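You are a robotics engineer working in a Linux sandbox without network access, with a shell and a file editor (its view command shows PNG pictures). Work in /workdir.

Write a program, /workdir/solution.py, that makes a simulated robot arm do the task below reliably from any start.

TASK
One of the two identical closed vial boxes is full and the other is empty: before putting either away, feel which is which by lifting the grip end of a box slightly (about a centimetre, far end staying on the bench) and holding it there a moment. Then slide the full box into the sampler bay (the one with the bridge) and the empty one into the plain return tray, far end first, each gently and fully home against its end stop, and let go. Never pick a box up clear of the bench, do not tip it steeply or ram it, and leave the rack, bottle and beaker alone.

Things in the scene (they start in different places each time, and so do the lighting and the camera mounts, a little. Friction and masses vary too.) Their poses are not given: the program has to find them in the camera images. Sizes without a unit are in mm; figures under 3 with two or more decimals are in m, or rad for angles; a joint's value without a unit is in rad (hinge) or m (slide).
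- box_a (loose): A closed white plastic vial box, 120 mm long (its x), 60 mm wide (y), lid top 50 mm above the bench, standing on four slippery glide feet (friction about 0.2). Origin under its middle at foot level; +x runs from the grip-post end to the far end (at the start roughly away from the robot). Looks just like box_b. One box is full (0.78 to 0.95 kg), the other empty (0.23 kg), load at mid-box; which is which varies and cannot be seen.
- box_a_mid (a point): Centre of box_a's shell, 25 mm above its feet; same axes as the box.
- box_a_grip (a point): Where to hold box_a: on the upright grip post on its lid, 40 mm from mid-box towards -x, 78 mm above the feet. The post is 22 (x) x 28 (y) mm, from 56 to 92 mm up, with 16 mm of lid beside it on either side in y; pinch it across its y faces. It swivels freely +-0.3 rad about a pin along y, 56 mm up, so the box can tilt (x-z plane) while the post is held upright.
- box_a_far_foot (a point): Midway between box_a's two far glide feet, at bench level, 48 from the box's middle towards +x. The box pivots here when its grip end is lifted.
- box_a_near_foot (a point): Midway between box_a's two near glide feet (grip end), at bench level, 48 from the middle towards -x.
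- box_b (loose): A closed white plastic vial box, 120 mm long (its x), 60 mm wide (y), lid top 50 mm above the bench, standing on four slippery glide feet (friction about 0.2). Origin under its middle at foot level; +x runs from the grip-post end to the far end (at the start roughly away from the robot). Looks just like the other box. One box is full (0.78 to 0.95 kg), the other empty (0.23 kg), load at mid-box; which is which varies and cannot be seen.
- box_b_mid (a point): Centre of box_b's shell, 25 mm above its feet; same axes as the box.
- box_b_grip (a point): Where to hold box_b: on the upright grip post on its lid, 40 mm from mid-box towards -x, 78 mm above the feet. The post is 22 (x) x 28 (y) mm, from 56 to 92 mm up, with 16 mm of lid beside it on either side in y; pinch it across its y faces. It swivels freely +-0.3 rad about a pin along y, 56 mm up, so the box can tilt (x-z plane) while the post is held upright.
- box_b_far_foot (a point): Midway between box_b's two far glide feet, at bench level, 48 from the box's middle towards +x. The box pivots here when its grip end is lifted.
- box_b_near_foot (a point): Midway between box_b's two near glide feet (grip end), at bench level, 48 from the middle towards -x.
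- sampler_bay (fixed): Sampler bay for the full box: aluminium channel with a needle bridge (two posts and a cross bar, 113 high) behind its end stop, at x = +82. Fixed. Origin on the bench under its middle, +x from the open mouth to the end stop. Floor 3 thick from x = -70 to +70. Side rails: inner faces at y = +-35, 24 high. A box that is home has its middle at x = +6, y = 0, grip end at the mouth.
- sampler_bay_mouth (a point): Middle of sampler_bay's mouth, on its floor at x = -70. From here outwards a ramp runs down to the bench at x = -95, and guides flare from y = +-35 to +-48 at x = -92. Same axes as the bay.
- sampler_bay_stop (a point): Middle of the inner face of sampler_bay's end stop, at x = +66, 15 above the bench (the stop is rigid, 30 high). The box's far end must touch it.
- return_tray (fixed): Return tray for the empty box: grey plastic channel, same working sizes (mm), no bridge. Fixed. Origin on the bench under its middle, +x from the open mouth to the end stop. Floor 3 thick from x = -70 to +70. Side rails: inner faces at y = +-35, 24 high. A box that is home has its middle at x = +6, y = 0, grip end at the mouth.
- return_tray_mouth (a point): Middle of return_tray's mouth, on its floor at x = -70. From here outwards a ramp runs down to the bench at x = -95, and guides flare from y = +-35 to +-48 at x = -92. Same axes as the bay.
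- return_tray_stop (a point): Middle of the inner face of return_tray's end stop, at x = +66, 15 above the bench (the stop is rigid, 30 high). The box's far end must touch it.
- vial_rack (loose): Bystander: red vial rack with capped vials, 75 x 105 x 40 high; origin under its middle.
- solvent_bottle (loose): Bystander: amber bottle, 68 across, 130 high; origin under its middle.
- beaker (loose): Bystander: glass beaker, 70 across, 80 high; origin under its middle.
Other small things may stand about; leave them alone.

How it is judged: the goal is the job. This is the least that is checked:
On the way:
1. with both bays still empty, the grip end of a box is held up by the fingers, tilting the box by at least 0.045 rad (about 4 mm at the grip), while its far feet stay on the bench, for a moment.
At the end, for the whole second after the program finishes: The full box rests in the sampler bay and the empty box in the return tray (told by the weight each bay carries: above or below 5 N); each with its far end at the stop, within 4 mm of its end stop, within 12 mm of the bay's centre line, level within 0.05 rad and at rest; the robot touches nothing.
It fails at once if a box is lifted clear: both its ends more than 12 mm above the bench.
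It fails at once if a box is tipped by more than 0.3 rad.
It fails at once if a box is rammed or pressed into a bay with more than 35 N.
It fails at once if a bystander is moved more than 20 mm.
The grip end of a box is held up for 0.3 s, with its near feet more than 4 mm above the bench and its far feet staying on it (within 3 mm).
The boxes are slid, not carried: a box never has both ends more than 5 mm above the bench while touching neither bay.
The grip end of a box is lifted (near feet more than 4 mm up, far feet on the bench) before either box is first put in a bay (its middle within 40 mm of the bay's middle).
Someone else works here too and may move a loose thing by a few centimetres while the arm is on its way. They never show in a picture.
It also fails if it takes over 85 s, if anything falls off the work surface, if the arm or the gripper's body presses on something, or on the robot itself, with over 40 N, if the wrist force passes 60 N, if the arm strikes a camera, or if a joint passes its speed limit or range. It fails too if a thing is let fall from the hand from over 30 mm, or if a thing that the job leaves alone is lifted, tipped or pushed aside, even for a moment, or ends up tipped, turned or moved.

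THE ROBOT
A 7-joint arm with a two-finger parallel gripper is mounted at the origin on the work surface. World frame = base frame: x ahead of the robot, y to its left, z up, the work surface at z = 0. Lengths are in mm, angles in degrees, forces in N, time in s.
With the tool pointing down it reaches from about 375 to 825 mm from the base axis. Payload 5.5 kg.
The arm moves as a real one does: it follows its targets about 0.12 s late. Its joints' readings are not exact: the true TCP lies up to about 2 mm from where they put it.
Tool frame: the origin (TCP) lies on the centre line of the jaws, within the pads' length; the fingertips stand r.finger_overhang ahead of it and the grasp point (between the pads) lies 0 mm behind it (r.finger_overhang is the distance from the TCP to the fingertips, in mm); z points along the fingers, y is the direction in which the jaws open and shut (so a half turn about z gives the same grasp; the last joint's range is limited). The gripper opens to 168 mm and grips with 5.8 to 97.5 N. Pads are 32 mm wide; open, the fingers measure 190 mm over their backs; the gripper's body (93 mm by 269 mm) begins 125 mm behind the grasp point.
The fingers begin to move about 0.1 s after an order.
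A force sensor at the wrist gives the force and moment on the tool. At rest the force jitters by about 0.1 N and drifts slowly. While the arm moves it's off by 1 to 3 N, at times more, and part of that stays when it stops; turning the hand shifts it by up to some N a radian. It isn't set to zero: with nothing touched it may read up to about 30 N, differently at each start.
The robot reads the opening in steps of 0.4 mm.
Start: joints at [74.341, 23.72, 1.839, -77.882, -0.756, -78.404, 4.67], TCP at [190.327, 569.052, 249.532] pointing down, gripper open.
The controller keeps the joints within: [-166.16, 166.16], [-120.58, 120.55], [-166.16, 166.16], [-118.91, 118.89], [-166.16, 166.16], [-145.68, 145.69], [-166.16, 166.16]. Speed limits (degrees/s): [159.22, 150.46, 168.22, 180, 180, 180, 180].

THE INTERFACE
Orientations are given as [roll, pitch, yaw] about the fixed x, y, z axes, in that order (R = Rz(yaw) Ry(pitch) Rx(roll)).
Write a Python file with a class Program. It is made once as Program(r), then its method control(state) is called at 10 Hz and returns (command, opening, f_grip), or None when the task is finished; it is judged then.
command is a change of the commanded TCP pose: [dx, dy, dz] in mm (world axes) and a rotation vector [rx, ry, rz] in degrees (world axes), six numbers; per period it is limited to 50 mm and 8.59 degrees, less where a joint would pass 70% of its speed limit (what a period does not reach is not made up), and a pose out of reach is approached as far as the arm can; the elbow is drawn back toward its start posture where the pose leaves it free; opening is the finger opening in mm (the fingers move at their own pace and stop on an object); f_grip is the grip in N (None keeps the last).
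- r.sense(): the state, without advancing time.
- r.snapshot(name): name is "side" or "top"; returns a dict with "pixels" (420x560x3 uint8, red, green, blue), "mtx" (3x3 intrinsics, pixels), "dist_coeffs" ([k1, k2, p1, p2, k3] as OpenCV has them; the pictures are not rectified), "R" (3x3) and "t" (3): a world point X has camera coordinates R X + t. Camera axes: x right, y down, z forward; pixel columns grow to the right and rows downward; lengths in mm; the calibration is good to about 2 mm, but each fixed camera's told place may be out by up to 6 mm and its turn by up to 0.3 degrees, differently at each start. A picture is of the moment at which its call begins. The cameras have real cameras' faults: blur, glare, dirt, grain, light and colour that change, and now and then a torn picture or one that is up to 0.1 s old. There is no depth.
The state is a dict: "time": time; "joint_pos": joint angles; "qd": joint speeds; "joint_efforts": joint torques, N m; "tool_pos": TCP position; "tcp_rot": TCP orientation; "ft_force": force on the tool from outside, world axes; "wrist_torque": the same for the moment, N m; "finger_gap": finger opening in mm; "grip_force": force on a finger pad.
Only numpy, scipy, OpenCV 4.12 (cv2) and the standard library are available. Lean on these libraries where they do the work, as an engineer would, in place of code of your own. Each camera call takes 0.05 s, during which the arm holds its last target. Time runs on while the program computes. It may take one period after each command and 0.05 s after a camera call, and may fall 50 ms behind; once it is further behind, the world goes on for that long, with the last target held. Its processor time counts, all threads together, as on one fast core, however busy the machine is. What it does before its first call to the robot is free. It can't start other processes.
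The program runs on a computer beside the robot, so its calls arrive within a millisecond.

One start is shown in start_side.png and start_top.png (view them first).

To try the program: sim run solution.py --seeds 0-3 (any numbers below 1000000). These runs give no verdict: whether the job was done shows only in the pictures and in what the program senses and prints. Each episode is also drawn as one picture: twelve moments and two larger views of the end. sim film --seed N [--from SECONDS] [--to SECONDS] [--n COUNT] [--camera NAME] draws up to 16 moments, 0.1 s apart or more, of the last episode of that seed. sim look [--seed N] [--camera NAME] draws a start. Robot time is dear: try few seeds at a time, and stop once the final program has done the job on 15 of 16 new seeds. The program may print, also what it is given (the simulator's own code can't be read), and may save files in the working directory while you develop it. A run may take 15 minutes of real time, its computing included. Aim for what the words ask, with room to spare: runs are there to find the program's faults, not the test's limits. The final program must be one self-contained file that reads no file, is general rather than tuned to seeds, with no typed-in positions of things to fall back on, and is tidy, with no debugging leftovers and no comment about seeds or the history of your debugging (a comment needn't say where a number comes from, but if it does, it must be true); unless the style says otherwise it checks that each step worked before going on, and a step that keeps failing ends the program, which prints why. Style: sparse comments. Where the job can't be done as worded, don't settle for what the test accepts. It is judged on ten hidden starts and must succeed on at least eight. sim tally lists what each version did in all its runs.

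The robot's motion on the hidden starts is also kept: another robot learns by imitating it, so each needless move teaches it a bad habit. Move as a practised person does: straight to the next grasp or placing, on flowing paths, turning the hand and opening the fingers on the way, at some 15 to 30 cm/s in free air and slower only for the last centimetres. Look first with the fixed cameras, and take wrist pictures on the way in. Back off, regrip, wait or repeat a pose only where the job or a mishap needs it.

View /workdir/start_side.png

View /workdir/start_top.png

```bash
cd /workdir; ls -la; sim --help; sim run --help; sim look --help; nproc; python3 -c "import cv2,scipy,sys;print(cv2.__version__,scipy.__version__,sys.version)"; python3 -c "import matplotlib"
```

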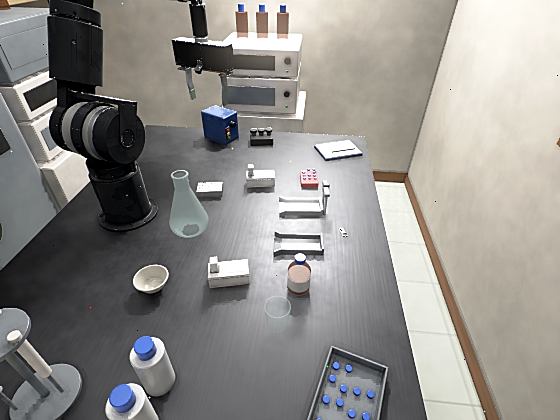

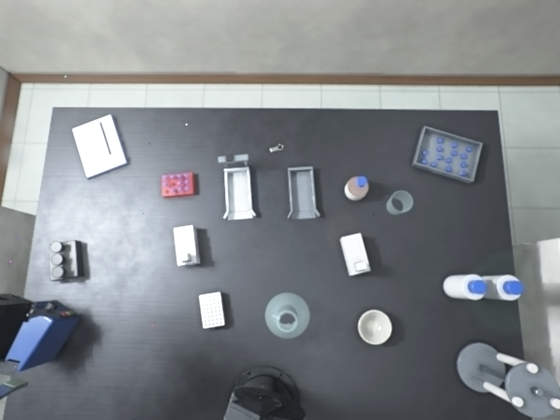

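```text
total 528
drwxr-xr-x  3 agent agent   4096 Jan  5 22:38 .
drwxr-xr-x 23 root  root    4096 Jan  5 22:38 ..
drwxr-xr-x  2 agent agent   4096 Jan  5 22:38 pics
-rw-r--r--  1 agent agent 291967 Jan  1  1970 start_side.png
-rw-r--r--  1 agent agent 233079 Jan  1  1970 start_top.png
usage: sim [-h] {run,look,film,tally} ...

positional arguments:
  {run,look,film,tally}

options:
  -h, --help            show this help message and exit
usage: sim run [-h] [--seeds SEEDS] [--film] program

positional arguments:
  program

options:
  -h, --help     show this help message and exit
  --seeds SEEDS
  --film
usage: sim look [-h] [--seed SEED] [--camera CAMERA]

options:
  -h, --help       show this help message and exit
  --seed SEED
  --camera CAMERA
4
4.12.0 1.16.1 3.13.15 (main, Aug  5 2026, 12:25:43) [GCC 15.3.0]
Traceback (most recent call last):
  File "<string>", line 1, in <module>
    import matplotlib
ModuleNotFoundError: No module named 'matplotlib'
```

```bash
cd /workdir; mkdir -p data; cat > cap.py <<'E'
import pickle,time,numpy as np,os
class Program:
    def __init__(s,r):
        s.r=r
        d={'state':r.sense(),'top':[r.snapshot('top') for _ in range(3)],'side':[r.snapshot('side') for _ in range(3)]}
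        k='%.3f'%d['top'][0]['t'][0]
        pickle.dump(d,open('/workdir/data/cap_%s.pkl'%k,'wb'))
        print('KEY',k,r.finger_overhang,[a for a in dir(r) if a[0]!='_'])
        print(d['state'])
        for c in('top','side'):print({k:np.round(v,3).tolist() for k,v in d[c][0].items() if k!='pixels'})
    def control(s,st): return None
E
sim run cap.py --seeds 0-7; ls data pics
```

```text
seed 0: ran (1.6 s)
  peaks (forces smoothed over 0.04 s; joint_speed as a share of its limit): {'wrist_N': 0.03, 'joint_speed': 0.0}
  printed:
    KEY -59.997 11.0 ['PlanningError', 'finger_overhang', 'sense', 'snapshot']
    {'time': 0.0, 'joint_pos': array([ 74.34038539,  23.75232406,   1.8437208 , -77.90766351,
            -0.75200021, -78.40583449,   4.67129163]), 'qd': array([-0.14910943, -0.06126448, -0.13859553,  0.01819896,  0.06910064,
            0.19465004,  0.02328647]), 'joint_efforts': array([-1.52198645e-02, -6.99495143e+01, -3.57594237e+00,  3.53532226e+01,
           -2.16205925e+00, -7.54560376e-03,  1.06553979e-02]), 'tool_pos': array([190.18805858, 568.79226259, 249.00934815]), 'tcp_rot': array([-1.79998408e+02,  5.42036346e-02,  7.15085776e+01]), 'ft_force': array([  9.37619174,  18.40000785, -30.84418674]), 'wrist_torque': array([ 0.45557379, -0.56641289, -0.20201302]), 'grip_force': 0.0, 'finger_gap': 167.71899999999997}
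    {'mtx': [[372.645, 0.0, 279.5], [0.0, 372.645, 209.5], [0.0, 0.0, 1.0]], 'dist_coeffs': [-0.05, 0.06, 0.0, 0.0, 0.0], 'R': [[-0.007, -1.0, 0.002], [-0.981, 0.007, -0.194], [0.194, -0.003, -0.981]], 't': [-59.997, 588.558, 1101.56]}
    {'mtx': [[332.588, 0.0, 279.588], [0.0, 332.588, 211.95], [0.0, 0.0, 1.0]], 'dist_coeffs': [0.0, 0.0, 0.0, 0.0, 0.0], 'R': [[0.994, 0.107, 0.007], [0.072, -0.619, -0.782], [-0.079, 0.778, -0.623]], 't': [-576.501, -22.1, 1277.901]}
seed 1: ran (1.6 s)
  peaks (forces smoothed over 0.04 s; joint_speed as a share of its limit): {'wrist_N': 0.03, 'joint_speed': 0.0}
  printed:
    KEY -24.351 11.0 ['PlanningError', 'finger_overhang', 'sense', 'snapshot']
    {'time': 0.0, 'joint_pos': array([ 74.34146385,  23.75331242,   1.84221679, -77.908737  ,
            -0.75169556, -78.4029819 ,   4.66915997]), 'qd': array([-0.12715509, -0.00550831,  0.14784148,  0.14807976,  0.0879464 ,
            0.08068987,  0.06629902]), 'joint_efforts': array([-1.36651019e-02, -6.99379454e+01, -3.57038077e+00,  3.53669941e+01,
           -2.15175381e+00, -3.10233154e-03,  1.04742599e-02]), 'tool_pos': array([190.1913628 , 568.79935849, 248.99246556]), 'tcp_rot': array([-1.79998615e+02,  5.34120519e-02,  7.15103630e+01]), 'ft_force': array([  2.84476503, -17.2710659 ,  -7.94630045]), 'wrist_torque': array([-0.19170545,  0.05170018, -0.20313179]), 'grip_force': 0.0, 'finger_gap': 167.71899999999997}
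    {'mtx': [[372.645, 0.0, 279.5], [0.0, 372.645, 209.5], [0.0, 0.0, 1.0]], 'dist_coeffs': [-0.05, 0.06, 0.0, 0.0, 0.0], 'R': [[-0.041, -0.999, -0.009], [-0.978, 0.043, -0.202], [0.202, 0.001, -0.979]], 't': [-24.351, 585.804, 1121.11]}
    {'mtx': [[332.588, 0.0, 279.588], [0.0, 332.588, 211.95], [0.0, 0.0, 1.0]], 'dist_coeffs': [0.0, 0.0, 0.0, 0.0, 0.0], 'R': [[0.996, 0.084, -0.022], [0.036, -0.633, -0.774], [-0.079, 0.77, -0.633]], 't': [-576.337, 3.075, 1276.326]}
seed 2: ran (1.6 s)
  peaks (forces smoothed over 0.04 s; joint_speed as a share of its limit): {'wrist_N': 0.03, 'joint_speed': 0.0}
  printed:
    KEY -72.378 11.0 ['PlanningError', 'finger_overhang', 'sense', 'snapshot']
    {'time': 0.0, 'joint_pos': array([ 74.34291546,  23.75334933,   1.84291041, -77.90776408,
            -0.7528689 , -78.40211668,   4.6698787 ]), 'qd': array([ 0.09461379,  0.05439332,  0.07571535, -0.09125342,  0.06941284,
            0.00408459,  0.01989024]), 'joint_efforts': array([-1.54285721e-02, -6.99485643e+01, -3.58767143e+00,  3.53530964e+01,
           -2.15888983e+00, -6.76043826e-03, -1.85820808e-03]), 'tool_pos': array([190.18279508, 568.82041002, 248.99951759]), 'tcp_rot': array([-1.79999337e+02,  5.15369985e-02,  7.15119543e+01]), 'ft_force': array([ -0.69764552,  -6.80350227, -26.39774033]), 'wrist_torque': array([ 0.22496573,  0.36807268, -0.10257009]), 'grip_force': 0.0, 'finger_gap': 167.71899999999997}
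    {'mtx': [[372.645, 0.0, 279.5], [0.0, 372.645, 209.5], [0.0, 0.0, 1.0]], 'dist_coeffs': [-0.05, 0.06, 0.0, 0.0, 0.0], 'R': [[0.014, -1.0, 0.028], [-0.98, -0.02, -0.197], [0.198, -0.025, -0.98]], 't': [-72.378, 590.098, 1125.499]}
    {'mtx': [[332.588, 0.0, 279.588], [0.0, 332.588, 211.95], [0.0, 0.0, 1.0]], 'dist_coeffs': [0.0, 0.0, 0.0, 0.0, 0.0], 'R': [[0.995, 0.096, 0.012], [0.072, -0.65, -0.756], [-0.065, 0.753, -0.654]], 't': [-588.462, -32.143, 1279.348]}
seed 3: ran (1.6 s)
  peaks (forces smoothed over 0.04 s; joint_speed as a share of its limit): {'wrist_N': 0.03, 'joint_speed': 0.0}
  printed:
    KEY -50.645 11.0 ['PlanningError', 'finger_overhang', 'sense', 'snapshot']
    {'time': 0.0, 'joint_pos': array([ 74.34186948,  23.75315528,   1.84183325, -77.90788664,
            -0.75024406, -78.40355015,   4.67021877]), 'qd': array([ 0.01624593,  0.08402405, -0.04388517, -0.05629751, -0.0033241 ,
           -0.12461991,  0.00031162]), 'joint_efforts': array([-3.68311225e-03, -6.99436240e+01, -3.58163142e+00,  3.53425311e+01,
           -2.15919060e+00, -4.55521873e-05,  1.28887410e-02]), 'tool_pos': array([190.18132501, 568.80462785, 248.99898715]), 'tcp_rot': array([-1.79997325e+02,  5.30819979e-02,  7.15090559e+01]), 'ft_force': array([ 8.60275765, -0.19613011,  0.48786685]), 'wrist_torque': array([-0.00223209, -0.11652898, -0.06825885]), 'grip_force': 0.0, 'finger_gap': 167.71899999999997}
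    {'mtx': [[372.645, 0.0, 279.5], [0.0, 372.645, 209.5], [0.0, 0.0, 1.0]], 'dist_coeffs': [-0.05, 0.06, 0.0, 0.0, 0.0], 'R': [[0.023, -1.0, -0.006], [-0.986, -0.022, -0.168], [0.168, 0.01, -0.986]], 't': [-50.645, 568.86, 1143.294]}
    {'mtx': [[332.588, 0.0, 279.588], [0.0, 332.588, 211.95], [0.0, 0.0, 1.0]], 'dist_coeffs': [0.0, 0.0, 0.0, 0.0, 0.0], 'R': [[0.995, 0.101, 0.008], [0.07, -0.628, -0.775], [-0.074, 0.772, -0.632]], 't': [-564.398, -17.1, 1255.522]}
seed 4: ran (1.6 s)
  peaks (forces smoothed over 0.04 s; joint_speed as a share of its limit): {'wrist_N': 0.03, 'joint_speed': 0.0}
  printed:
    KEY -99.160 11.0 ['PlanningError', 'finger_overhang', 'sense', 'snapshot']
    {'time': 0.0, 'joint_pos': array([ 74.34171801,  23.75335782,   1.84260588, -77.90702189,
            -0.75147059, -78.40362367,   4.66787845]), 'qd': array([-4.23833685e-02, -6.57564481e-02, -8.31822564e-02,  5.36070044e-02,
            5.42568548e-02, -6.33446419e-02, -7.76479361e-05]), 'joint_efforts': array([-1.12768676e-02, -6.99579271e+01, -3.58585908e+00,  3.53552180e+01,
           -2.16445344e+00,  8.46979721e-03, -4.66077524e-03]), 'tool_pos': array([190.18631982, 568.81257185, 249.00353193]), 'tcp_rot': array([-1.79998157e+02,  5.24130384e-02,  7.15121876e+01]), 'ft_force': array([-21.22712832,  -1.62844446,  -6.50535543]), 'wrist_torque': array([ 0.03516628,  0.65820487, -0.22755829]), 'grip_force': 0.0, 'finger_gap': 167.71899999999997}
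    {'mtx': [[372.645, 0.0, 279.5], [0.0, 372.645, 209.5], [0.0, 0.0, 1.0]], 'dist_coeffs': [-0.05, 0.06, 0.0, 0.0, 0.0], 'R': [[0.092, -0.996, 0.004], [-0.975, -0.091, -0.204], [0.203, 0.015, -0.979]], 't': [-99.16, 580.508, 1124.408]}
    {'mtx': [[332.588, 0.0, 279.588], [0.0, 332.588, 211.95], [0.0, 0.0, 1.0]], 'dist_coeffs': [0.0, 0.0, 0.0, 0.0, 0.0], 'R': [[0.989, 0.149, 0.001], [0.095, -0.622, -0.777], [-0.115, 0.769, -0.629]], 't': [-541.438, -30.141, 1327.864]}
seed 5: ran (1.6 s)
  peaks (forces smoothed over 0.04 s; joint_speed as a share of its limit): {'wrist_N': 0.03, 'joint_speed': 0.0}
  printed:
    KEY -52.315 11.0 ['PlanningError', 'finger_overhang', 'sense', 'snapshot']
    {'time': 0.0, 'joint_pos': array([ 74.34195072,  23.75221429,   1.84232545, -77.90953128,
            -0.75126572, -78.40497877,   4.66755181]), 'qd': array([-0.07261403, -0.13216964,  0.03139733,  0.01585855,  0.06285305,
           -0.22262412, -0.08712335]), 'joint_efforts': array([-6.45150395e-03, -6.99607370e+01, -3.57525599e+00,  3.53372060e+01,
           -2.16654108e+00, -9.63355846e-03,  1.53764954e-02]), 'tool_pos': array([190.17745055, 568.78215774, 248.99780941]), 'tcp_rot': array([-1.79998321e+02,  5.51336358e-02,  7.15124814e+01]), 'ft_force': array([  4.3681687 , -21.69944755,  -4.18590451]), 'wrist_torque': array([-1.28560773, -0.42896807,  0.90244513]), 'grip_force': 0.0, 'finger_gap': 167.71899999999997}
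    {'mtx': [[372.645, 0.0, 279.5], [0.0, 372.645, 209.5], [0.0, 0.0, 1.0]], 'dist_coeffs': [-0.05, 0.06, 0.0, 0.0, 0.0], 'R': [[-0.016, -1.0, 0.016], [-0.982, 0.013, -0.191], [0.19, -0.019, -0.982]], 't': [-52.315, 579.289, 1116.513]}
    {'mtx': [[332.588, 0.0, 279.588], [0.0, 332.588, 211.95], [0.0, 0.0, 1.0]], 'dist_coeffs': [0.0, 0.0, 0.0, 0.0, 0.0], 'R': [[0.997, 0.08, -0.019], [0.035, -0.623, -0.781], [-0.074, 0.778, -0.624]], 't': [-566.045, 21.559, 1277.725]}
seed 6: ran (1.6 s)
  peaks (forces smoothed over 0.04 s; joint_speed as a share of its limit): {'wrist_N': 0.03, 'joint_speed': 0.0}
  printed:
    KEY -73.345 11.0 ['PlanningError', 'finger_overhang', 'sense', 'snapshot']
    {'time': 0.0, 'joint_pos': array([ 74.34028851,  23.75203715,   1.8422865 , -77.90834931,
            -0.7532273 , -78.40230283,   4.66941777]), 'qd': array([ 0.01092192, -0.07750958, -0.06216682,  0.06471204,  0.02723305,
           -0.07251717,  0.01414026]), 'joint_efforts': array([-1.46586978e-03, -6.99385449e+01, -3.57544865e+00,  3.53552980e+01,
           -2.17165308e+00, -8.30368825e-04,  2.39707203e-03]), 'tool_pos': array([190.2161055 , 568.80359972, 249.01003611]), 'tcp_rot': array([-1.79999934e+02,  5.09543081e-02,  7.15092967e+01]), 'ft_force': array([-9.76125445, 24.3655381 ,  2.74365833]), 'wrist_torque': array([0.64075749, 0.2364878 , 0.1802424 ]), 'grip_force': 0.0, 'finger_gap': 167.71899999999997}
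    {'mtx': [[372.645, 0.0, 279.5], [0.0, 372.645, 209.5], [0.0, 0.0, 1.0]], 'dist_coeffs': [-0.05, 0.06, 0.0, 0.0, 0.0], 'R': [[0.013, -1.0, 0.004], [-0.984, -0.013, -0.179], [0.179, -0.001, -0.984]], 't': [-73.345, 591.32, 1121.784]}
    {'mtx': [[332.588, 0.0, 279.588], [0.0, 332.588, 211.95], [0.0, 0.0, 1.0]], 'dist_coeffs': [0.0, 0.0, 0.0, 0.0, 0.0], 'R': [[0.99, 0.137, 0.025], [0.105, -0.611, -0.784], [-0.092, 0.779, -0.62]], 't': [-559.242, -23.91, 1293.311]}
seed 7: ran (1.6 s)
  peaks (forces smoothed over 0.04 s; joint_speed as a share of its limit): {'wrist_N': 0.03, 'joint_speed': 0.0}
  printed:
    KEY -106.091 11.0 ['PlanningError', 'finger_overhang', 'sense', 'snapshot']
    {'time': 0.0, 'joint_pos': array([ 74.34068369,  23.75339461,   1.84205671, -77.90994543,
            -0.7514619 , -78.40462953,   4.66936108]), 'qd': array([ 0.00782079,  0.01409224,  0.10894826, -0.06784384,  0.05200026,
            0.02546515, -0.05629934]), 'joint_efforts': array([ 8.51839247e-03, -6.99565863e+01, -3.59468953e+00,  3.53660038e+01,
           -2.16530405e+00, -1.99833618e-02,  1.15056884e-02]), 'tool_pos': array([190.19314769, 568.77362037, 248.98298552]), 'tcp_rot': array([-1.79998685e+02,  5.63563272e-02,  7.15092038e+01]), 'ft_force': array([  5.09705489, -17.13482595,   1.94244045]), 'wrist_torque': array([-0.37639524, -0.10305546,  0.03351295]), 'grip_force': 0.0, 'finger_gap': 167.71899999999997}
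    {'mtx': [[372.645, 0.0, 279.5], [0.0, 372.645, 209.5], [0.0, 0.0, 1.0]], 'dist_coeffs': [-0.05, 0.06, 0.0, 0.0, 0.0], 'R': [[0.114, -0.993, 0.007], [-0.972, -0.113, -0.207], [0.207, 0.017, -0.978]], 't': [-106.091, 574.551, 1104.307]}
    {'mtx': [[332.588, 0.0, 279.588], [0.0, 332.588, 211.95], [0.0, 0.0, 1.0]], 'dist_coeffs': [0.0, 0.0, 0.0, 0.0, 0.0], 'R': [[0.996, 0.084, -0.023], [0.036, -0.632, -0.774], [-0.08, 0.771, -0.632]], 't': [-555.923, -1.188, 1293.357]}
8 run
data:
cap_-106.091.pkl
cap_-24.351.pkl
cap_-50.645.pkl
cap_-52.315.pkl
cap_-59.997.pkl
cap_-72.378.pkl
cap_-73.345.pkl
cap_-99.160.pkl

pics:
```

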